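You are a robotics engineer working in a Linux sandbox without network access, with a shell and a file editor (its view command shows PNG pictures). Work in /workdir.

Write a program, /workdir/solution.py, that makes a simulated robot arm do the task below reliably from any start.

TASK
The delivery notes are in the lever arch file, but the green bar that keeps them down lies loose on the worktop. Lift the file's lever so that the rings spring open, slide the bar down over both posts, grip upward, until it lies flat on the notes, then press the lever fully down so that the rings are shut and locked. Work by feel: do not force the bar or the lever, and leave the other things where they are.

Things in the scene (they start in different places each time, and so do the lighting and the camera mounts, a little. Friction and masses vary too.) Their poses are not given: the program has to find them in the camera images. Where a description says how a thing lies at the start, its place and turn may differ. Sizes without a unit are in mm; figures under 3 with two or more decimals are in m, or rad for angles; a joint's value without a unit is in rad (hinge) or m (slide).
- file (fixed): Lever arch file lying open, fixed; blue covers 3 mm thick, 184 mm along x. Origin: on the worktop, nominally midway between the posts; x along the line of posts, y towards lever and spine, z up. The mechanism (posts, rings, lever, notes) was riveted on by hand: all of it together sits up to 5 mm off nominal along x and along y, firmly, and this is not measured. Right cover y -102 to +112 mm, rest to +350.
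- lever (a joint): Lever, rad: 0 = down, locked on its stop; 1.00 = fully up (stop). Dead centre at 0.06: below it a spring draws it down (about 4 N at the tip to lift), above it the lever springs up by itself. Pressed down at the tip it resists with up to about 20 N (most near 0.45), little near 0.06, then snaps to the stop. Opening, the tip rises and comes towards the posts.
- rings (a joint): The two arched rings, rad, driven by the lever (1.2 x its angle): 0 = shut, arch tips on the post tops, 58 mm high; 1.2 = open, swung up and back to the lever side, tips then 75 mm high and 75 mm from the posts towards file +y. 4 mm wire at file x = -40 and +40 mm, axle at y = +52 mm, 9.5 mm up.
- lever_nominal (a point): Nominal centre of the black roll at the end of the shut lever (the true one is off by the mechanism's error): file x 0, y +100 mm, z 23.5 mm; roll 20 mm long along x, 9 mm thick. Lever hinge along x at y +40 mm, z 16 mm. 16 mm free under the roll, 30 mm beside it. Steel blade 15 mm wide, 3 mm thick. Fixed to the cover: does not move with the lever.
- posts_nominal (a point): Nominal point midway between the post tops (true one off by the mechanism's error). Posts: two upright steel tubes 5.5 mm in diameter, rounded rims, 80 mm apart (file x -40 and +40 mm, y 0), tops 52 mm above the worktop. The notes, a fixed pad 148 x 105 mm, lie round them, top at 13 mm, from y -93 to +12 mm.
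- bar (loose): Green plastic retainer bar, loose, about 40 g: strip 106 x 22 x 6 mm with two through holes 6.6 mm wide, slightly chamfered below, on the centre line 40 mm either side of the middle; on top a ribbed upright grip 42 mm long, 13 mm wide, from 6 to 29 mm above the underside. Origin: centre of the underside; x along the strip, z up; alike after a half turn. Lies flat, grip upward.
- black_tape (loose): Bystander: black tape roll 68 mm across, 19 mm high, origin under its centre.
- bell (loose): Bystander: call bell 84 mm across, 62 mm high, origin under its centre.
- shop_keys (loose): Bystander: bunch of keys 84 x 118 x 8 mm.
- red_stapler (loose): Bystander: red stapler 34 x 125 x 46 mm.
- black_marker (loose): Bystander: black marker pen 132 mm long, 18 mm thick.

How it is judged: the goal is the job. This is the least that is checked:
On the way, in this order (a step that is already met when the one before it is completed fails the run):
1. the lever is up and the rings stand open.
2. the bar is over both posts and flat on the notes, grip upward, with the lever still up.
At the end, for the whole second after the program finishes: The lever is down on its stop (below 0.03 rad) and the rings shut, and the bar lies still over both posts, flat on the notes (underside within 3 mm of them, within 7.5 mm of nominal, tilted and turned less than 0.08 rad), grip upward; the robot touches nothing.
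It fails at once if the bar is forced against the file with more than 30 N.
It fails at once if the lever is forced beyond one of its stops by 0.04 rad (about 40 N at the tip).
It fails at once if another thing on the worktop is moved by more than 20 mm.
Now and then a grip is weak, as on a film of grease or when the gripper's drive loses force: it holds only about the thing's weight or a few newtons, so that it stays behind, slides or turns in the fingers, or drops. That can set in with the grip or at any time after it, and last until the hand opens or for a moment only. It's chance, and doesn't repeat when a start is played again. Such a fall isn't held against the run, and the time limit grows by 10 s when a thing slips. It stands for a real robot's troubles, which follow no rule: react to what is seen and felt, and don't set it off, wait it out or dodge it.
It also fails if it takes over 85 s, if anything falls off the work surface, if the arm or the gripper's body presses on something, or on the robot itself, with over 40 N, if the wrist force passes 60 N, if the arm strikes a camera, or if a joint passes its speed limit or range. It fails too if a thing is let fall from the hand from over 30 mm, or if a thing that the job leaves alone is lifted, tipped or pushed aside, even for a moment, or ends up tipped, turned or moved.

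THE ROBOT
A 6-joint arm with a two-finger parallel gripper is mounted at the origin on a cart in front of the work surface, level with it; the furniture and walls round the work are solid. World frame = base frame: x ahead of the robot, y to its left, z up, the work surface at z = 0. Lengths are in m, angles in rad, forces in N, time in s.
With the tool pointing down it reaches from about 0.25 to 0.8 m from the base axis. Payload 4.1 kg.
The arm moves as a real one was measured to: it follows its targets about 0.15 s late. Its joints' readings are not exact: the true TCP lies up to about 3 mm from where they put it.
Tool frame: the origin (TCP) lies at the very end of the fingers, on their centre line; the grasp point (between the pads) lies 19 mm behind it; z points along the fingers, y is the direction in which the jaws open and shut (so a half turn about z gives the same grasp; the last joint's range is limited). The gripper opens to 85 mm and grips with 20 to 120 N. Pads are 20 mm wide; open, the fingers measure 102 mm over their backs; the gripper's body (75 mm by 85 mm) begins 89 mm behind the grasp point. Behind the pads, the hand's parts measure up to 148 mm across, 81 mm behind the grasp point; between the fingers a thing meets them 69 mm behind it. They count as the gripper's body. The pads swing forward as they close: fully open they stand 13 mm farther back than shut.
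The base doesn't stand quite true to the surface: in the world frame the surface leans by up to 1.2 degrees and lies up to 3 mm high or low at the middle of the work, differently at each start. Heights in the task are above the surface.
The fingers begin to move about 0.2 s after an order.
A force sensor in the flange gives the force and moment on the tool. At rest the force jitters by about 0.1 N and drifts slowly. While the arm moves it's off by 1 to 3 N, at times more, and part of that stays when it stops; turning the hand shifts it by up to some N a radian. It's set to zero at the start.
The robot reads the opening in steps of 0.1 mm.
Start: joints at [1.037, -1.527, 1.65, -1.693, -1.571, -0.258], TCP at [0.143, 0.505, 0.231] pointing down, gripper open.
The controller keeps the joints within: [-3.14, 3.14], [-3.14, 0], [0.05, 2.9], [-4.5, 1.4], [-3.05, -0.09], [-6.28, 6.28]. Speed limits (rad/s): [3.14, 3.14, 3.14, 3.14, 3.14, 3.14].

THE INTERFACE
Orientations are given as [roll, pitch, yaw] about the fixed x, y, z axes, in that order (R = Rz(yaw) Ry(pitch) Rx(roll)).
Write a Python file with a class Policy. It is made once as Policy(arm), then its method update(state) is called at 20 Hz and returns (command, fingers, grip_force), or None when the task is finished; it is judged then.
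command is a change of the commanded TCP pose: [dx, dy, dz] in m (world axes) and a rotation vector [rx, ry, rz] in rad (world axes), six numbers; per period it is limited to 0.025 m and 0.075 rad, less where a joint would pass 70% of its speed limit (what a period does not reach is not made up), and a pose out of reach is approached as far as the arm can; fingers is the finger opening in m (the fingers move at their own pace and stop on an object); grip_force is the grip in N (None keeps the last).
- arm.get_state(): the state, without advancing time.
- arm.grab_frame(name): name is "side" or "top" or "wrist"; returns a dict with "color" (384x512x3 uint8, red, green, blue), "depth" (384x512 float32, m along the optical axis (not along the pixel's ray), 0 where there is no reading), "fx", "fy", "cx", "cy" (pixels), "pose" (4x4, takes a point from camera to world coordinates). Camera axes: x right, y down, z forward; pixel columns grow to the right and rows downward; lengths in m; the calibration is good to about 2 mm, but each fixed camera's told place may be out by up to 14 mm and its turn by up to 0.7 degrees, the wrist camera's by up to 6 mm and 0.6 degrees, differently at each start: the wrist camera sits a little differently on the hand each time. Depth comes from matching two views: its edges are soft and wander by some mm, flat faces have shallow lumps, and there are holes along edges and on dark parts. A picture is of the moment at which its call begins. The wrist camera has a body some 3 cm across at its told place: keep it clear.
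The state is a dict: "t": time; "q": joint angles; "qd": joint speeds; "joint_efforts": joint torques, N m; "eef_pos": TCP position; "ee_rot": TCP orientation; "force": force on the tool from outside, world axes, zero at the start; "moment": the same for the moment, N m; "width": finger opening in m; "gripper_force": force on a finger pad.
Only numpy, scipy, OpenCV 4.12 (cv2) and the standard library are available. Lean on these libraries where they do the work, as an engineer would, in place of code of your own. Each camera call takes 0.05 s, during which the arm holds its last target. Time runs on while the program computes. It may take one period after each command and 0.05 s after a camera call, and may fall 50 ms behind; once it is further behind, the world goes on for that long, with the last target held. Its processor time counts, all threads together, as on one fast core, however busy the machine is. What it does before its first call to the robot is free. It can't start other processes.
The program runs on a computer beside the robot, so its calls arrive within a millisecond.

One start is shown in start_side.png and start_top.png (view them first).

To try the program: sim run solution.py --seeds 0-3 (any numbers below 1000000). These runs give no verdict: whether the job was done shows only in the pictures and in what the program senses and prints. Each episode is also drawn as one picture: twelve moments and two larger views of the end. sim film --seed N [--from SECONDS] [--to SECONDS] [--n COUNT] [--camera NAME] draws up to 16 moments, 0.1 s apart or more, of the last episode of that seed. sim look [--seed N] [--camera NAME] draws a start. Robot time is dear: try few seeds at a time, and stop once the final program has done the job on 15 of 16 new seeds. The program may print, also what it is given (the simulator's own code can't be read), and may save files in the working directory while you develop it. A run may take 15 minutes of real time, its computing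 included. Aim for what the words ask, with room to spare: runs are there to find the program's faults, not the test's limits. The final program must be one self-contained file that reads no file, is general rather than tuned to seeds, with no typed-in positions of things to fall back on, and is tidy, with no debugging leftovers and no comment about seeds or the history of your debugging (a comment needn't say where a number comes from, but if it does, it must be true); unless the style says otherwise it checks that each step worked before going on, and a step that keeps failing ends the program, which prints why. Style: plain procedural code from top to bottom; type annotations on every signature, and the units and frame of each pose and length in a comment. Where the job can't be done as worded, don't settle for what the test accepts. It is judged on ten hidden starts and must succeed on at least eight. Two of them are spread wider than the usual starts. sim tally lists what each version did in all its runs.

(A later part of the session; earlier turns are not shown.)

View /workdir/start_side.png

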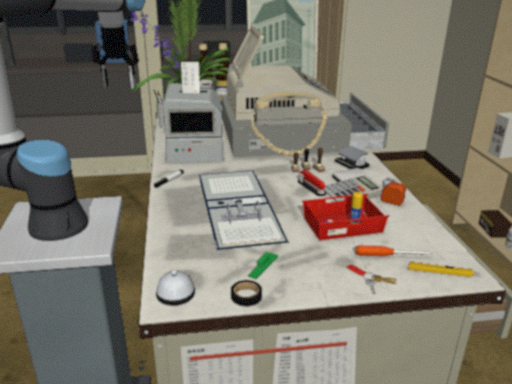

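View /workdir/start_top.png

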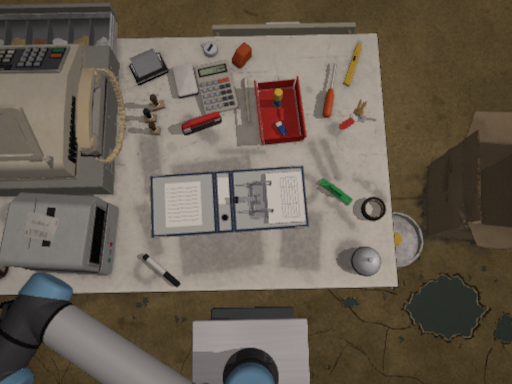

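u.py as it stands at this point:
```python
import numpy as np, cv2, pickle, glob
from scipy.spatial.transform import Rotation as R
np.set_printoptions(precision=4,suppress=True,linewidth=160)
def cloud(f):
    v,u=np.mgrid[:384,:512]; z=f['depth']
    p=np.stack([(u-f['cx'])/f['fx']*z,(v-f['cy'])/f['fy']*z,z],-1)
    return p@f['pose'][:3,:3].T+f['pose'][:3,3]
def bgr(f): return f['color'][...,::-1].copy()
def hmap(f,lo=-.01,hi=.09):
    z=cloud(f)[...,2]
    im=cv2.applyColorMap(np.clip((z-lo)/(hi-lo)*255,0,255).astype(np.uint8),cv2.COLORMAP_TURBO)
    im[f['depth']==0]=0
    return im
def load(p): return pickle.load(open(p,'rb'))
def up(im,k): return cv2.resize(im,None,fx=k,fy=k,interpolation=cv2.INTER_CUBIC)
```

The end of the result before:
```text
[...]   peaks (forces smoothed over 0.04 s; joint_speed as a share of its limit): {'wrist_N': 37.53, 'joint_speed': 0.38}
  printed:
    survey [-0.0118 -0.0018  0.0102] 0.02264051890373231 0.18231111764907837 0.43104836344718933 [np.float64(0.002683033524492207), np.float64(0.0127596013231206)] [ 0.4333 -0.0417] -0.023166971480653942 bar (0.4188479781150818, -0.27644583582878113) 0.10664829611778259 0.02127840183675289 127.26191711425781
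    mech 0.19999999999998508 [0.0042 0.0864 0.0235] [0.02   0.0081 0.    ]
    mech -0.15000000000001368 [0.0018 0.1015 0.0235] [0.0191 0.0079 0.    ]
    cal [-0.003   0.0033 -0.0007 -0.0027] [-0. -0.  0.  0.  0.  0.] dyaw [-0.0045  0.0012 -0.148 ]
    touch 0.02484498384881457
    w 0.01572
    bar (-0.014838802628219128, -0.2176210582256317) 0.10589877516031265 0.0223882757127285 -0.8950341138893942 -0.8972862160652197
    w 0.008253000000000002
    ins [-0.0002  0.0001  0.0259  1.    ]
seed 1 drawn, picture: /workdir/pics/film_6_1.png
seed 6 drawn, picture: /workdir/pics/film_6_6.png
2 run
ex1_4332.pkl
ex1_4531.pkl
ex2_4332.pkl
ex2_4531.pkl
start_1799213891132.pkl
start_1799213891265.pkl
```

```bash
cd /workdir; cat > a2.py <<'E'
from u import *
for k,p in enumerate(sorted(glob.glob('d/ex2*'))):
  sh,log=load(p); sh=sh[1:]
  ims=[bgr(f) for f in sh]; 
  for im,f in zip(ims,sh): cv2.putText(im,f['label'],(5,15),0,.5,(0,255,255))
  ims=ims[2:]; ims+=[ims[0]*0]*(12-len(ims))
  cv2.imwrite(f'm{k}.png',np.vstack([np.hstack(ims[i:i+4]) for i in(0,4,8)]))
  F=None;on=0
  for i,l in enumerate(log):
    if 'mark' in l: print('--',l['mark']);F=l['F'];on={'touch':62,'grip':22,'arc':75,'rel':14,'ins':130,'gripbar':0,'end':0}[l['mark']];m=l['mark']
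    if m=='touch' if F is not None else False:
        if l['t']>0 and on>0: pass
    if on>0:
      on-=1
      if m=='touch' or i%(3 if m!='ins' else 3)==0:
        Fi=np.linalg.inv(F)
        if m=='touch' and (Fi@np.r_[l['eef_pos'],1])[2]>.030: continue
        print('%.2f'%l['t'],((Fi@np.r_[l['cmd'],1])[:3]*1e3).round(1),((Fi@np.r_[l['eef_pos'],1])[:3]*1e3).round(1),(Fi[:3,:3]@l['force']).round(1),(Fi[:3,:3]@l['moment']).round(2),round(l['width']*1e3,1),round(l['gripper_force'],1))
E
python3 a2.py
```

View /workdir/m0.png

View /workdir/m1.png

```text
-- touch
8.37 [ -0.  100.   29.2] [ -0. 100.  30.] [-1.3  0.2  0.6] [-0.01  0.01 -0.02] 0.0 0.0
8.42 [ -0. 100.  29.] [ -0.  100.   29.7] [-1.2  0.4  0.5] [-0.   -0.01 -0.02] 0.0 0.0
8.47 [ -0.  100.   28.7] [ -0.  100.   29.5] [-1.5  0.4  0.2] [-0.   -0.01 -0.02] 0.0 0.0
8.52 [ -0.  100.   28.5] [ -0.  100.   29.2] [-1.1  0.6  0.6] [-0.   -0.   -0.02] 0.0 0.0
8.57 [ -0.  100.   28.2] [ -0. 100.  29.] [-1.1  0.7  0.7] [-0.01 -0.   -0.01] 0.0 0.0
8.62 [ -0. 100.  28.] [ -0.  100.   28.7] [-1.   0.5  0.8] [-0.01 -0.   -0.02] 0.0 0.0
8.67 [ -0.  100.   27.7] [ -0.  100.   28.5] [-1.2  0.5  0.5] [-0.   -0.   -0.01] 0.0 0.0
8.72 [ -0.  100.   27.5] [ -0.  100.   28.2] [-1.2  0.6  0.8] [ 0.    0.   -0.01] 0.0 0.0
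8.77 [ -0.  100.   27.2] [ -0. 100.  28.] [-1.3  0.6  0.7] [ 0.    0.   -0.01] 0.0 0.0
8.82 [ -0. 100.  27.] [ -0.  100.   27.7] [-1.4  0.4  0.9] [-0.01 -0.01 -0.01] 0.0 0.0
8.87 [ -0.  100.   26.7] [  0.  100.   27.5] [-1.4  0.2  0.8] [-0.01  0.   -0.02] 0.0 0.0
8.92 [ -0.  100.   26.5] [ -0.  100.   27.2] [-1.2  0.4  0.7] [-0.01  0.   -0.02] 0.0 0.0
8.97 [ -0.  100.   26.2] [ -0. 100.  27.] [-1.   0.5  0.7] [-0.01 -0.01 -0.01] 0.0 0.0
9.02 [ -0. 100.  26.] [ -0.  100.   26.7] [-0.9  0.8  0.9] [-0.01 -0.   -0.01] 0.0 0.0
9.07 [ -0.  100.   25.7] [ -0.  100.   26.5] [-1.   0.7  0.4] [-0.    0.   -0.01] 0.0 0.0
9.12 [ -0.  100.   25.5] [ -0.  100.   26.2] [-0.9  0.5  0.2] [-0.    0.   -0.01] 0.0 0.0
9.17 [ -0.  100.   25.2] [ -0. 100.  26.] [-1.1  0.2  0.6] [-0.01  0.01 -0.02] 0.0 0.0
9.22 [ -0. 100.  25.] [ -0.  100.   25.7] [-1.   0.1  0.3] [-0.01  0.01 -0.02] 0.0 0.0
9.27 [ -0.  100.   24.7] [ -0.  100.   25.5] [-1.  -0.2  0.3] [-0.   -0.   -0.03] 0.0 0.0
9.32 [ -0.  100.   24.5] [ -0.  100.   25.2] [-1.3 -0.1  1.3] [ 0.03  0.03 -0.02] 0.0 0.4
9.37 [ -0.  100.   24.2] [  0. 100.  25.] [-1.5  0.4  3.1] [ 0.13  0.19 -0.02] -0.0 1.3
9.42 [ -0. 100.  24.] [  0.1 100.   24.8] [-2.   0.5  4.6] [ 0.21  0.36 -0.03] -0.0 2.2
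9.47 [ -0.  100.   24.7] [  0.1 100.1  24.7] [-2.7  0.7  6.6] [ 0.29  0.52 -0.03] -0.0 3.1
9.52 [ -0.  100.   26.3] [  0.2 100.   24.6] [-2.8  0.5  6.6] [ 0.27  0.55 -0.02] -0.0 3.2
9.57 [ -0.  100.   28.4] [  0.1 100.1  25. ] [-1.7  0.5  2.9] [ 0.07  0.34 -0.02] -0.0 1.4
9.62 [ -0.  100.   30.6] [ -0.1 100.   25.8] [-0.9  0.1  0.1] [-0.01  0.01 -0.01] 0.0 0.0
9.67 [ -0.  100.   32.2] [ -0.1 100.   27.2] [-0.7  0.  -0.2] [-0.01  0.01 -0.02] 0.0 0.0
-- grip
11.17 [  0. 100.  15.] [ -0. 100.  15.] [-1.2  0.3  0.5] [-0.    0.   -0.02] 36.0 0.0
11.32 [  0. 100.  15.] [ -0. 100.  15.] [-1.3  0.2  0.2] [-0.01  0.   -0.02] 30.0 0.0
11.47 [  0. 100.  15.] [  0.  100.   15.1] [-3.3  0.8  4.9] [ 0.15  0.61 -0.04] 15.7 52.2
11.62 [  0. 100.  15.] [  0.  100.   15.1] [-3.2  0.6  4.4] [ 0.14  0.58 -0.03] 15.7 52.2
11.77 [  0. 100.  15.] [  0.  100.   15.1] [-2.9  0.8  4.4] [ 0.14  0.56 -0.03] 15.7 52.2
11.92 [  0. 100.  15.] [  0.  100.   15.1] [-3.   0.6  4.6] [ 0.14  0.57 -0.03] 15.7 52.2
-- arc
12.07 [  0. 100.  15.] [  0.  100.   15.1] [-3.4  0.8  4.5] [ 0.14  0.58 -0.04] 15.7 52.2
12.22 [-0.  99.9 15.9] [ -0.  100.   15.2] [-2.8  0.6  3.6] [ 0.12  0.47 -0.02] 15.7 52.1
12.37 [-0.  99.7 17.1] [-0.2 99.9 15.8] [-0.3  0.1 -4. ] [ 0.06 -0.27 -0.  ] 15.7 51.4
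12.52 [ 0.  99.5 18.4] [-0.2 99.8 17. ] [-0.1  0.3 -4. ] [ 0.13 -0.31 -0.  ] 15.7 51.5
12.67 [-0.  99.2 19.7] [-0.2 99.6 18.3] [-0.7  0.1 -3.6] [ 0.21 -0.18 -0.02] 15.7 51.5
12.82 [-0. 99. 21.] [-0.2 99.3 19.6] [-1.   0.9 -2.7] [ 0.27 -0.07 -0.02] 15.7 51.6
12.97 [ 0.  98.5 22.9] [-0.2 99.1 20.7] [-1.   0.9 -2.2] [ 0.35 -0.02 -0.01] 15.7 51.7
13.12 [ 0.  97.7 25.7] [-0.1 98.6 23. ] [-1.5  1.  -0.7] [ 0.49  0.17 -0.02] 15.7 51.8
13.27 [-0.  96.7 28.5] [-0.1 97.8 25.8] [-2.4  1.4  0.9] [ 0.61  0.37 -0.04] 15.7 51.9
13.42 [ 0.  95.6 31.3] [-0.1 96.9 28.6] [-2.9  1.5  1.8] [ 0.74  0.51 -0.02] 15.7 52.0
13.57 [ 0.  94.4 34. ] [-0.  95.7 31.4] [-3.5  1.5  4.2] [ 0.75  0.73 -0.04] 15.7 52.2
13.72 [ 0.  93.  36.6] [-0.  94.5 34.2] [-3.7  1.4  4.5] [ 0.78  0.83 -0.02] 15.7 52.3
13.87 [ 0.  91.5 39.2] [-0.  93.1 36.8] [-3.8  1.4  5.9] [ 0.76  0.94 -0.02] 15.7 52.4
14.02 [-0.  89.9 41.6] [-0.  91.7 39.4] [-4.3  1.6  5.7] [ 0.77  0.99 -0.03] 15.7 52.4
14.17 [ 0.  88.2 44. ] [-0.  90.  41.9] [-4.4  1.9  6.5] [ 0.78  1.01 -0.02] 15.7 52.5
14.32 [ 0.  86.3 46.4] [-0.  88.3 44.3] [-4.5  2.3  5.9] [ 0.8   1.01 -0.01] 15.7 52.5
14.47 [ 0.  84.4 48.6] [-0.  86.5 46.6] [-4.5  2.2  5.6] [ 0.82  1.   -0.01] 15.7 52.4
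14.62 [ 0.  82.3 50.7] [-0.  84.5 48.8] [-4.8  2.3  5.4] [ 0.85  0.99 -0.02] 15.7 52.4
14.77 [ 0.  80.1 52.7] [-0.1 82.5 50.9] [-4.3  2.6  5.2] [ 0.9   0.95 -0.01] 15.7 52.4
14.92 [-0.  77.9 54.6] [-0.1 80.3 52.9] [-4.5  2.6  4.7] [0.99 0.93 0.01] 15.7 52.4
15.07 [ 0.  75.5 56.4] [-0.1 78.1 54.7] [-4.   2.9  4.6] [ 1.06  0.91 -0.01] 15.7 52.4
15.22 [ 0.  73.1 58.1] [-0.1 75.8 56.5] [-3.6  3.3  4.2] [ 1.15  0.89 -0.01] 15.7 52.3
15.37 [-0.  71.4 59.2] [-0.1 73.4 58.2] [-3.9  3.8  4.2] [ 1.26  0.9  -0.  ] 15.7 52.3
15.52 [-0.  71.4 59.2] [-0.1 72.1 59. ] [-4.1  3.5  4. ] [1.25 0.91 0.  ] 15.7 52.3
15.67 [-0.  71.4 59.2] [-0.1 71.8 59.2] [-3.8  3.8  3.9] [1.24 0.79 0.  ] 15.7 52.2
-- rel
15.82 [-0.  71.4 59.2] [-0.1 71.8 59.2] [-3.9  4.   3.4] [ 1.25  0.77 -0.  ] 15.7 52.2
15.97 [-0.  71.4 59.2] [-0.2 71.5 59.1] [-1.2 -0.   0.2] [-0.09  0.01 -0.01] 21.7 0.0
16.12 [-0.  71.4 59.2] [-0.  71.4 59.2] [-1.1  0.5 -0. ] [ 0.02  0.02 -0.01] 36.0 0.0
16.27 [-0.  71.4 59.2] [-0.  71.4 59.2] [-1.   0.6 -0.3] [ 0.02  0.03 -0.01] 36.0 0.0
-- gripbar
-- ins
29.32 [ 0.   0.  71.6] [-0. -0. 72.] [ 2.4 -4.6 -0.4] [-0.15 -0.07  0.16] 8.3 50.7
29.47 [-0.   0.  70.4] [-0.   0.  71.4] [ 2.4 -4.8 -0.4] [-0.14 -0.09  0.16] 8.3 50.7
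29.62 [-0.   0.  69.2] [-0.   0.  70.3] [ 2.6 -4.4 -0.7] [-0.13 -0.1   0.17] 8.3 50.7
29.77 [-0.  0. 68.] [-0.   0.  69.1] [ 2.2 -4.3 -0.2] [-0.16 -0.09  0.17] 8.3 50.7
29.92 [-0.   0.  66.8] [-0.   0.  67.9] [ 2.1 -3.8  0.2] [-0.14 -0.06  0.14] 8.3 50.7
30.07 [-0.   0.  65.6] [-0.1  0.  66.7] [ 2.1 -3.9 -0.3] [-0.13 -0.07  0.15] 8.3 50.7
30.22 [-0.   0.  64.4] [-0.   0.  65.5] [ 2.1 -4.   0.1] [-0.13 -0.07  0.15] 8.3 50.7
30.37 [-0.   0.  63.2] [-0.   0.  64.4] [ 0.5 -3.9  0.3] [0.09 0.47 0.17] 8.3 50.7
30.52 [-0.  0. 62.] [-0.2  0.1 63. ] [ 0.9 -3.1  0.6] [0.13 0.36 0.14] 8.3 50.7
30.67 [-0.   0.  60.8] [-0.2  0.1 61.8] [ 0.8 -3.   0.3] [0.14 0.38 0.14] 8.3 50.7
30.82 [-0.   0.  59.6] [-0.2  0.1 60.6] [ 0.9 -3.3  0.3] [0.15 0.4  0.14] 8.3 50.7
30.97 [-0.   0.  58.4] [-0.2  0.1 59.4] [ 0.6 -3.2  0.6] [0.16 0.43 0.13] 8.3 50.7
31.12 [-0.   0.  57.2] [-0.2  0.2 58.2] [ 0.6 -3.   0.4] [0.16 0.42 0.13] 8.3 50.7
31.27 [-0.  0. 56.] [-0.2  0.1 57. ] [ 0.7 -3.   0.5] [0.16 0.43 0.14] 8.3 50.7
31.42 [-0.   0.  54.8] [-0.2  0.2 55.8] [ 0.5 -2.9  0.3] [0.17 0.43 0.13] 8.3 50.7
31.57 [-0.   0.  53.6] [-0.2  0.1 54.6] [ 0.2 -3.1  0.4] [0.17 0.42 0.13] 8.3 50.7
31.72 [-0.   0.  52.4] [-0.2  0.1 53.4] [ 0.7 -3.  -0.1] [0.17 0.42 0.13] 8.3 50.7
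31.87 [-0.   0.  51.2] [-0.2  0.1 52.2] [ 0.6 -3.2  0.1] [0.17 0.42 0.13] 8.3 50.7
32.02 [-0.  0. 50.] [-0.2  0.1 51. ] [ 0.4 -2.5  0.6] [0.19 0.43 0.13] 8.3 50.7
32.17 [-0.   0.  48.8] [-0.2  0.2 49.8] [ 0.5 -3.2  0.7] [0.17 0.44 0.14] 8.3 50.7
32.32 [-0.   0.  47.6] [-0.2  0.2 48.6] [ 0.6 -3.3  0.7] [0.18 0.44 0.13] 8.3 50.7
32.47 [-0.   0.  46.4] [-0.2  0.1 47.4] [ 0.6 -2.8  0.8] [0.18 0.44 0.13] 8.3 50.7
32.62 [-0.   0.  45.2] [-0.2  0.2 46.2] [ 0.5 -2.6  0.6] [0.18 0.43 0.13] 8.3 50.7
32.77 [-0.  0. 44.] [-0.2  0.2 45. ] [ 0.8 -2.9  0.3] [0.17 0.42 0.14] 8.3 50.7
32.92 [-0.   0.  42.8] [-0.2  0.2 43.8] [ 0.9 -2.4  0.1] [0.19 0.42 0.13] 8.3 50.7
33.07 [-0.   0.  41.6] [-0.2  0.2 42.6] [ 0.8 -3.2  0.4] [0.19 0.42 0.14] 8.3 50.7
33.22 [-0.   0.  40.4] [-0.2  0.2 41.4] [ 0.6 -2.7  0.4] [0.21 0.42 0.13] 8.3 50.7
33.37 [-0.   0.  39.2] [-0.2  0.2 40.2] [ 0.8 -3.2  0.6] [0.18 0.43 0.15] 8.3 50.7
33.52 [-0.  0. 38.] [-0.2  0.1 39. ] [ 1.  -2.9  0.6] [0.18 0.43 0.14] 8.3 50.7
33.67 [-0.   0.  36.8] [-0.2  0.2 37.8] [ 0.6 -3.   0.8] [0.19 0.43 0.13] 8.3 50.7
33.82 [-0.   0.  35.6] [-0.2  0.2 36.6] [ 0.6 -3.   0.8] [0.18 0.45 0.14] 8.3 50.7
33.97 [-0.   0.  34.4] [-0.2  0.2 35.4] [ 0.9 -3.   0.7] [0.18 0.44 0.14] 8.3 50.7
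34.12 [-0.   0.  33.2] [-0.2  0.2 34.2] [ 1.  -2.8  0.5] [0.19 0.43 0.15] 8.3 50.7
34.27 [-0.  0. 32.] [-0.2  0.2 33. ] [ 1.3 -3.   0.4] [0.2  0.43 0.15] 8.3 50.7
34.42 [-0.   0.  30.8] [-0.2  0.2 31.8] [ 1.1 -2.9  0.5] [0.21 0.42 0.14] 8.3 50.7
34.57 [-0.   0.  29.6] [-0.2  0.2 30.6] [ 0.7 -2.7  0.6] [0.2  0.42 0.13] 8.3 50.7
34.72 [-0.   0.  28.4] [-0.2  0.2 29.4] [ 0.7 -2.6  0.6] [0.22 0.43 0.13] 8.3 50.7
34.87 [-0.   0.  27.2] [-0.2  0.2 28.2] [ 0.4 -2.7  0. ] [0.23 0.44 0.13] 8.3 50.7
35.02 [-0.  0. 26.] [-0.2  0.2 27. ] [ 0.6 -3.1  0.5] [0.22 0.43 0.13] 8.3 50.7
35.17 [-0.   0.  24.8] [-0.2  0.1 25.9] [-4.7 -1.3 12.4] [0.67 1.9  0.15] 8.3 51.9
35.32 [-0.   0.  24.8] [-0.1  0.  25.7] [-13.7   1.3  30.9] [1.59 4.67 0.15] 8.3 53.6
35.47 [-0.   0.  24.8] [-0.   0.  25.7] [-14.9   1.7  32.8] [1.71 5.04 0.15] 8.3 53.8
-- end
-- touch
8.26 [ -0.  100.   29.3] [  0. 100.  30.] [1.4 1.2 0.6] [ 0.02 -0.03 -0.02] 0.0 0.0
8.31 [ -0. 100.  29.] [  0.  100.   29.7] [1.4 1.5 0.8] [ 0.02 -0.04 -0.01] 0.0 0.0
8.36 [ -0.  100.   28.8] [  0.  100.   29.5] [1.6 1.  0.5] [ 0.01 -0.03 -0.02] 0.0 0.0
8.41 [ -0.  100.   28.5] [ -0.  100.   29.2] [1.5 1.4 0.6] [ 0.01 -0.03 -0.02] 0.0 0.0
8.46 [ -0.  100.   28.3] [ -0. 100.  29.] [1.3 1.3 0.6] [ 0.01 -0.03 -0.02] 0.0 0.0
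8.51 [ -0. 100.  28.] [ -0.  100.   28.7] [1.4 1.2 0.7] [ 0.02 -0.03 -0.02] 0.0 0.0
8.56 [ -0.  100.   27.8] [  0.  100.   28.5] [1.2 1.1 0.6] [ 0.02 -0.02 -0.01] 0.0 0.1
8.61 [ -0.  100.   27.5] [  0.  100.   28.3] [1.  2.1 2.8] [ 0.2   0.1  -0.01] 0.0 1.1
8.66 [ -0.  100.   27.3] [  0.1 100.   28.1] [0.2 2.4 4.5] [ 0.36  0.26 -0.01] -0.0 2.1
8.71 [ -0.  100.   27.9] [  0.1 100.   27.9] [-0.1  2.7  6.3] [ 0.51  0.41 -0.01] -0.0 3.0
8.76 [ -0.  100.   29.5] [  0.1 100.   27.9] [-0.1  2.9  6.6] [ 0.49  0.43 -0.01] -0.0 3.0
8.81 [ -0.  100.   31.7] [  0.1 100.   28.2] [0.7 2.  2.8] [ 0.19  0.25 -0.01] -0.0 1.2
8.86 [ -0.  100.   33.8] [ -0.  100.   29.1] [1.1 1.1 0.2] [ 0.02 -0.03 -0.02] 0.0 0.0
-- grip
10.36 [ -0. 100.  15.] [ -0. 100.  15.] [1.6 1.3 0.4] [ 0.02 -0.03 -0.03] 36.0 0.0
10.51 [ -0. 100.  15.] [ -0. 100.  15.] [1.9 1.2 0.6] [ 0.02 -0.04 -0.02] 36.0 0.0
10.66 [ -0. 100.  15.] [  0.1 100.   15. ] [0.9 2.8 5.4] [ 0.43  0.2  -0.02] 15.9 49.4
10.81 [ -0. 100.  15.] [  0.1 100.   15.1] [0.5 2.1 4. ] [ 0.3   0.27 -0.04] 15.7 52.2
10.96 [ -0. 100.  15.] [  0.1 100.   15.2] [0.9 2.4 4.1] [ 0.31  0.27 -0.04] 15.7 52.2
11.11 [ -0. 100.  15.] [  0.1 100.   15.1] [0.9 2.3 4.2] [ 0.3   0.27 -0.03] 15.7 52.2
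11.26 [ -0. 100.  15.] [  0.1 100.   15.1] [0.8 2.2 4.2] [ 0.3   0.27 -0.03] 15.7 52.2
-- arc
11.41 [ 0.  99.9 15.4] [  0.1 100.   15.1] [0.8 2.  3.7] [ 0.3   0.26 -0.03] 15.7 52.2
11.56 [-0.  99.8 16.7] [ -0.  100.   15.6] [ 2.3  1.3 -1.8] [ 0.05 -0.2  -0.01] 15.7 51.7
11.71 [ 0.  99.6 18. ] [-0.1 99.8 16.6] [ 3.1  0.7 -4.6] [-0.05 -0.5  -0.01] 15.7 51.5
11.86 [ 0.  99.3 19.3] [-0.1 99.7 17.9] [ 2.6  1.1 -3.8] [ 0.05 -0.42 -0.02] 15.7 51.5
12.01 [-0.  99.  20.5] [-0.1 99.4 19.2] [ 2.7  0.9 -3. ] [ 0.16 -0.32 -0.01] 15.7 51.6
12.16 [-0.  98.7 21.9] [-0.1 99.2 20.4] [ 2.3  1.7 -2.1] [ 0.25 -0.2  -0.03] 15.7 51.7
12.31 [-0.  97.9 24.8] [-0.1 98.8 22.1] [ 2.   2.2 -1. ] [ 0.4  -0.14 -0.03] 15.7 51.8
12.46 [ 0.  97.  27.6] [-0.  98.1 24.9] [0.9 2.6 1. ] [ 0.62  0.07 -0.03] 15.7 51.9
12.61 [ 0.  96.  30.4] [ 0.  97.2 27.7] [0.6 3.4 2.2] [ 0.79  0.22 -0.02] 15.7 52.1
12.76 [-0.  94.8 33.1] [ 0.  96.1 30.5] [-0.7  3.6  4.6] [ 0.91  0.48 -0.03] 15.7 52.3
12.91 [ 0.  93.5 35.7] [ 0.1 94.9 33.3] [-0.4  3.6  5.5] [ 0.95  0.66 -0.03] 15.7 52.4
13.06 [ 0.  92.  38.3] [ 0.1 93.5 36. ] [-1.3  3.7  6.6] [ 0.98  0.76 -0.03] 15.7 52.5
13.21 [ 0.  90.5 40.8] [ 0.1 92.1 38.6] [-1.5  3.8  7.6] [ 0.98  0.84 -0.03] 15.7 52.6
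13.36 [-0.  88.8 43.2] [ 0.1 90.5 41.1] [-1.2  3.7  7.3] [ 0.97  0.87 -0.04] 15.7 52.6
13.51 [-0.  87.  45.6] [ 0.1 88.8 43.5] [-1.6  4.   7.5] [ 0.97  0.89 -0.03] 15.7 52.6
13.66 [ 0.  85.  47.8] [ 0.1 87.  45.9] [-1.3  3.7  6.9] [ 0.96  0.9  -0.02] 15.7 52.6
13.81 [ 0. 83. 50.] [ 0.  85.1 48.1] [-1.2  3.5  6.1] [ 0.95  0.88 -0.03] 15.7 52.6
13.96 [-0.  80.9 52.1] [ 0.  83.1 50.2] [-1.8  4.2  6.1] [ 0.97  0.88 -0.02] 15.7 52.6
14.11 [ 0.  78.6 54. ] [-0.  81.  52.3] [-1.4  3.8  6. ] [ 1.01  0.86 -0.02] 15.7 52.5
14.26 [-0.  76.3 55.8] [-0.  78.8 54.2] [-1.6  3.8  5.8] [ 1.06  0.86 -0.02] 15.7 52.5
14.41 [ 0.  73.9 57.6] [-0.  76.5 56. ] [-1.7  4.7  5. ] [ 1.12  0.86 -0.01] 15.7 52.5
14.56 [ 0.  71.4 59.2] [-0.1 74.1 57.7] [-1.5  5.2  4.7] [ 1.22  0.86 -0.01] 15.7 52.5
14.71 [ 0.  71.4 59.2] [-0.1 72.2 58.9] [-1.4  4.8  4.8] [ 1.24  0.9  -0.03] 15.7 52.5
14.86 [ 0.  71.4 59.2] [-0.1 71.8 59.2] [-1.   4.6  4.5] [ 1.18  0.76 -0.02] 15.7 52.4
-- rel
15.01 [ 0.  71.4 59.2] [-0.1 71.7 59.2] [-1.2  4.5  4.4] [ 1.18  0.76 -0.01] 15.7 52.4
15.16 [ 0.  71.4 59.2] [-0.1 71.7 59.2] [-1.1  4.8  4.5] [ 1.19  0.75 -0.01] 15.7 52.4
15.31 [ 0.  71.4 59.2] [-0.  71.4 59.2] [ 1.8  1.8 -0.4] [ 0.   -0.03 -0.01] 35.4 0.0
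15.46 [ 0.  71.4 59.2] [-0.  71.4 59.2] [ 1.7  1.7 -0.3] [-0.   -0.03 -0.03] 36.0 0.0
15.61 [ 0.  71.4 59.2] [-0.  71.4 59.2] [ 1.7  1.9 -0.4] [ 0.   -0.04 -0.02] 36.0 0.0
-- gripbar
-- ins
27.91 [ 0.   0.  71.2] [-0.   0.  71.9] [-4.8  0.2 -0.3] [-0.    0.   -0.03] 8.3 51.0
28.06 [ 0.  0. 70.] [-0.   0.  71.1] [-4.6  0.2 -0.2] [ 0.01 -0.01 -0.02] 8.3 51.0
28.21 [ 0.   0.  68.8] [-0.   0.  69.9] [-4.4  0.4 -0.2] [ 0.    0.   -0.01] 8.3 51.0
28.36 [ 0.   0.  67.6] [-0.   0.  68.7] [-4.3  0.1 -0.3] [-0.01 -0.01 -0.02] 8.3 51.0
28.51 [ 0.   0.  66.4] [-0.   0.  67.5] [-4.5 -0.   0.2] [ 0.01  0.   -0.01] 8.3 51.0
28.66 [ 0.   0.  65.2] [-0.   0.  66.3] [-4.7  0.2 -0.4] [-0.   -0.   -0.02] 8.3 51.0
28.81 [ 0.  0. 64.] [-0.   0.  65.1] [-4.5  0.  -0.1] [-0.01 -0.01 -0.02] 8.3 51.0
28.96 [ 0.   0.  63.2] [ 0.2 -0.1 64.2] [-6.3  1.7  9.5] [ 0.39  0.56 -0.  ] 8.3 52.0
29.11 [ 0.   0.  63.2] [ 0.4 -0.3 64.1] [-6.9  2.1 13.8] [ 0.48  0.73 -0.03] 8.3 52.4
29.26 [ 0.   0.  63.2] [ 0.5 -0.4 64.1] [-7.1  2.  14.5] [ 0.51  0.79 -0.03] 8.3 52.4
-- end
```

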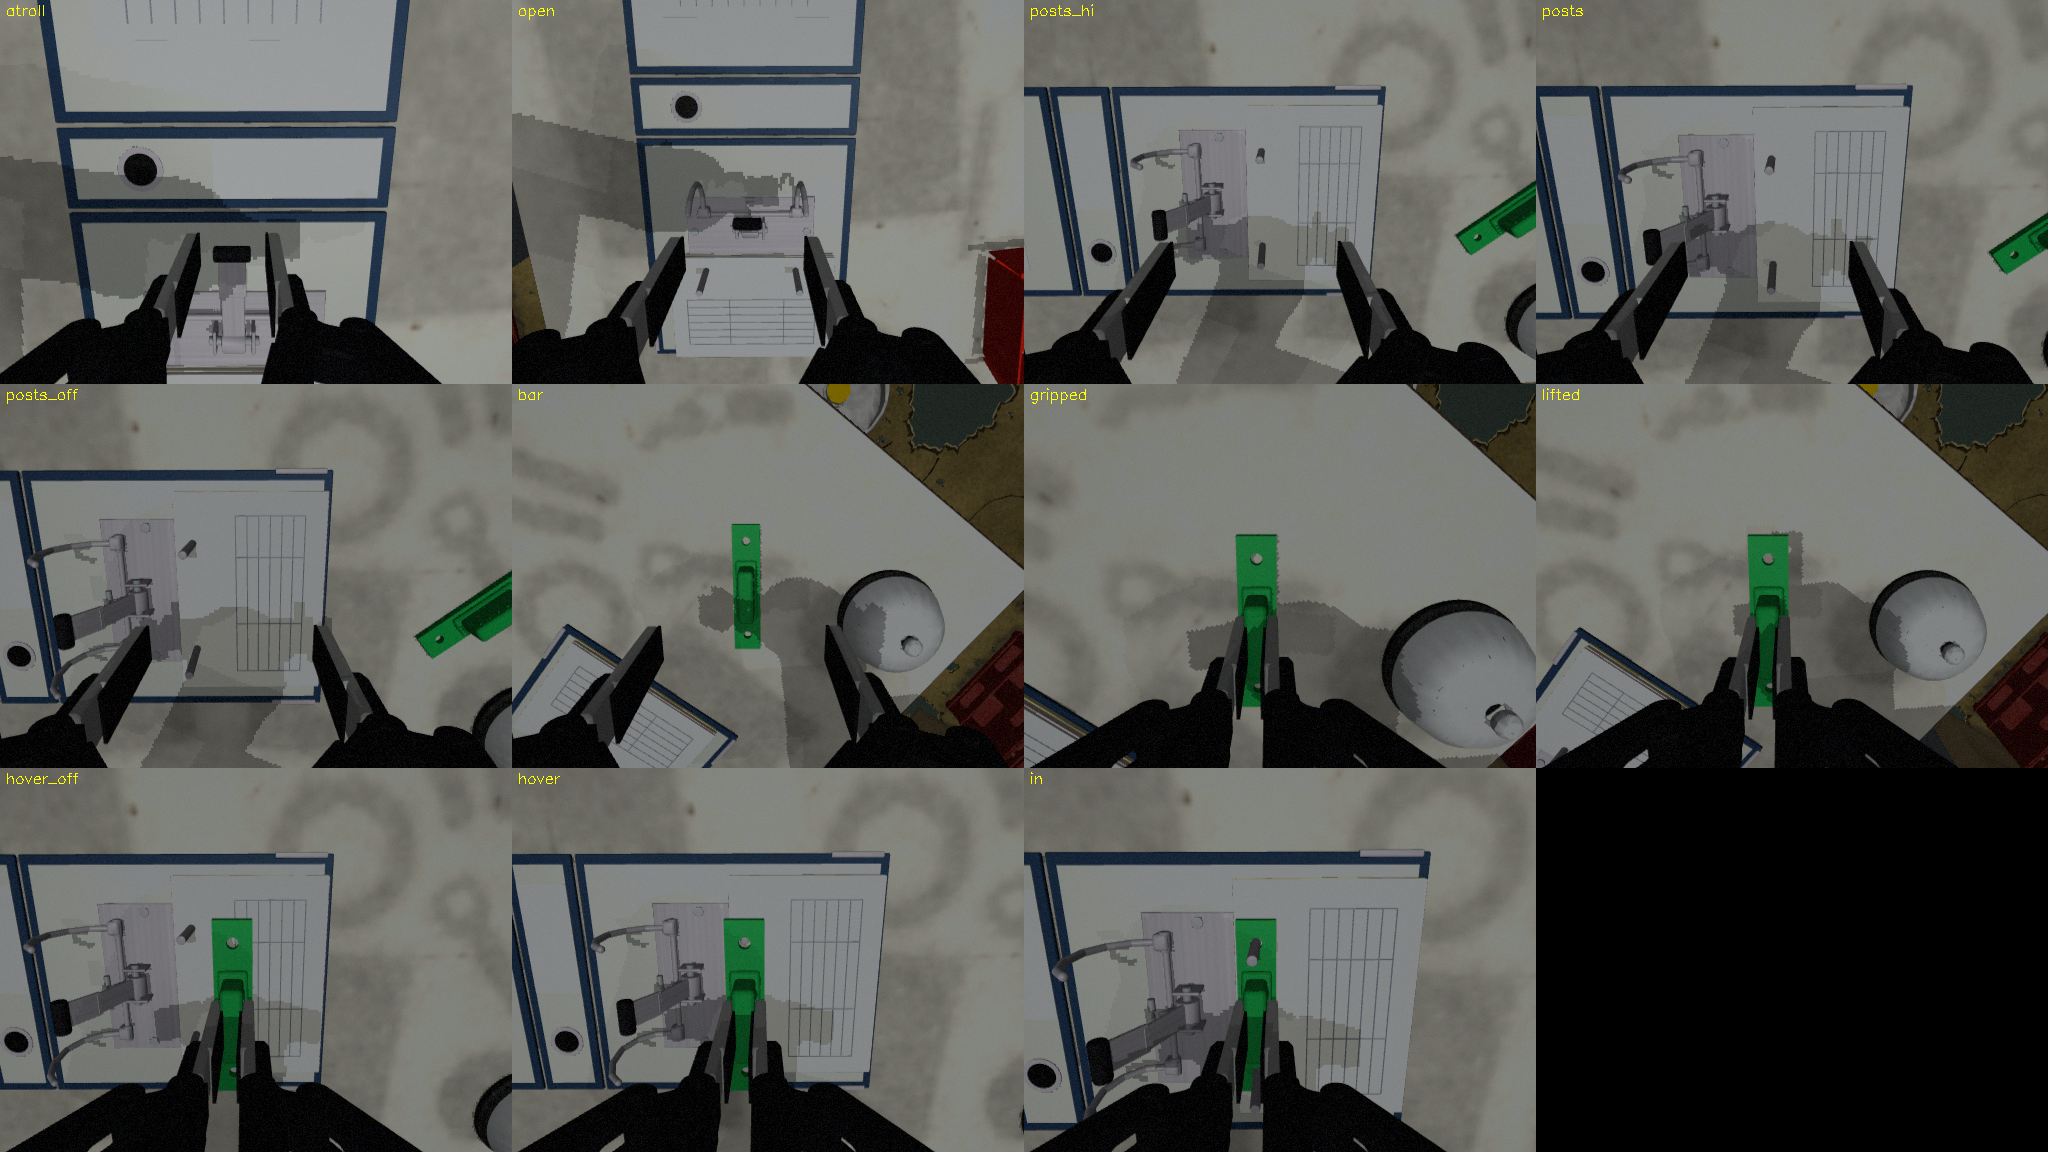

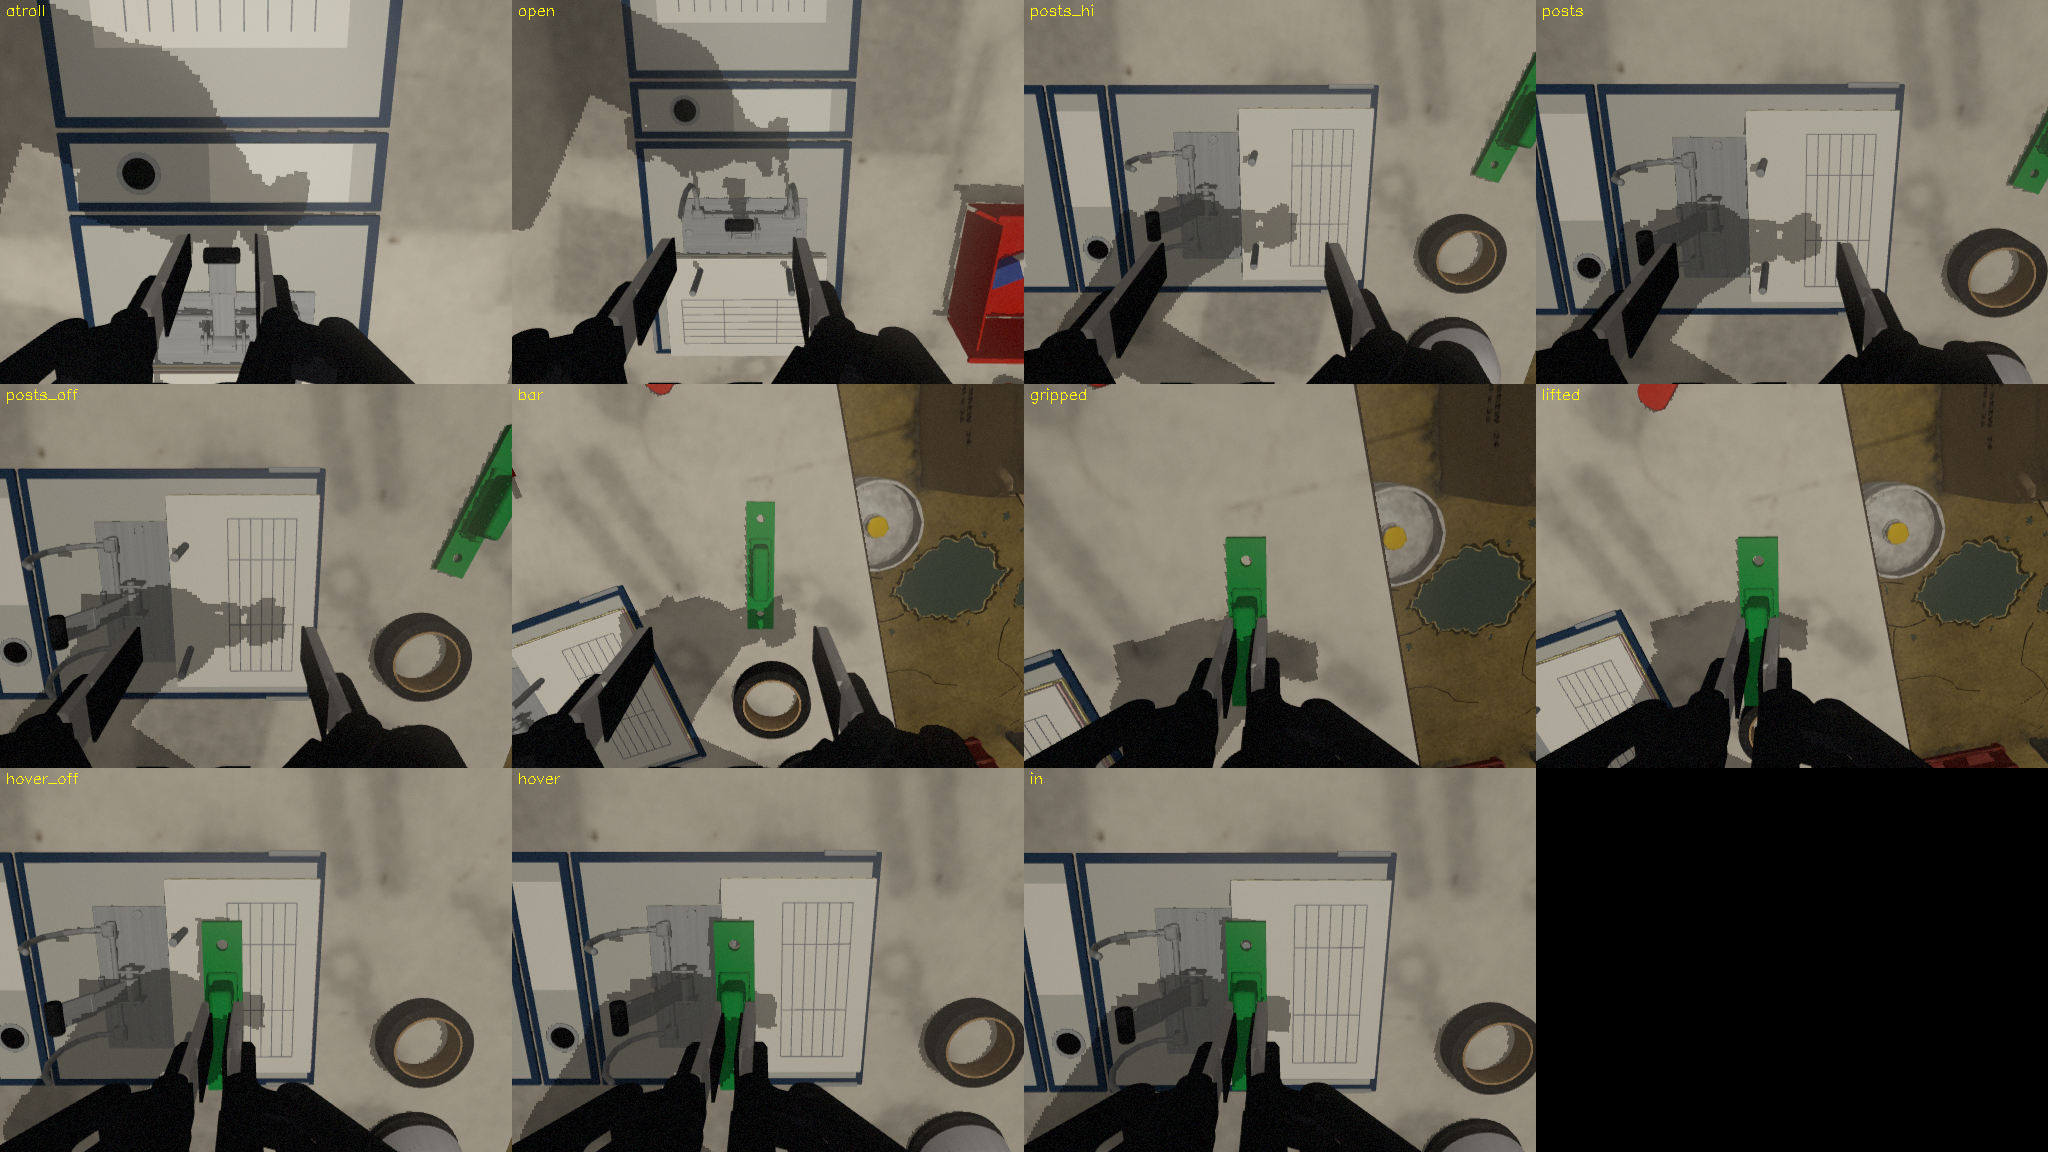

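```bash
cd /workdir; cat > a3.py <<'E'
from u import *
rows=[]
def proj(f,p):
    q=np.linalg.inv(f['pose'])@f['F']@np.r_[p,1]; return np.array([q[0]/q[2]*f['fx']+f['cx'],q[1]/q[2]*f['fy']+f['cy']])
for k,p in enumerate(sorted(glob.glob('d/ex2*'))):
  sh,log=load(p); S={f['label']:f for f in sh}
  g=lambda im:(255*(np.clip(im/200.,0,1))**.8).astype(np.uint8)
  row=[];row2=[]
  for lab,x in(('posts',.04),('posts',-.04),('posts_off',.04),('hover_off',.04),('open',.04),('hover',.04)):
    f=S[lab]; c=proj(f,[x,0,.035]).astype(int); K=7
    for src,r in((g(bgr(f)),row),(hmap(dict(f,pose=np.linalg.inv(f['F'])@f['pose']),0,.07),row2)):
      im=up(src[c[1]-26:c[1]+26,c[0]-20:c[0]+20],K)
      for z in(.013,.052):
        pts=np.array([(proj(f,[x+.00275*np.cos(a),.00275*np.sin(a),z])-(c-[20,26])+.5)*K-.5 for a in np.linspace(0,6.28,12)])
        for q in pts: cv2.circle(im,tuple(q.round().astype(int).tolist()),1,(0,0,255),-1)
      r.append(im)
  rows+=[np.hstack(row),np.hstack(row2)]
cv2.imwrite('m.png',np.vstack(rows))
rows=[]
for k,p in enumerate(sorted(glob.glob('d/ex2*'))):
  sh,log=load(p); S={f['label']:f for f in sh}
  for lab in('hover_off','in'):
    f=S[lab]; rows+=[up(g(bgr(f))[135:335,195:260],4),up(hmap(dict(f,pose=np.linalg.inv(f['tool'])@f['pose']),-.02,.02)[135:335,195:260],4)]
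cv2.imwrite('m0.png',np.hstack(rows))
E
python3 a3.py
```

View /workdir/m.png

View /workdir/m0.png

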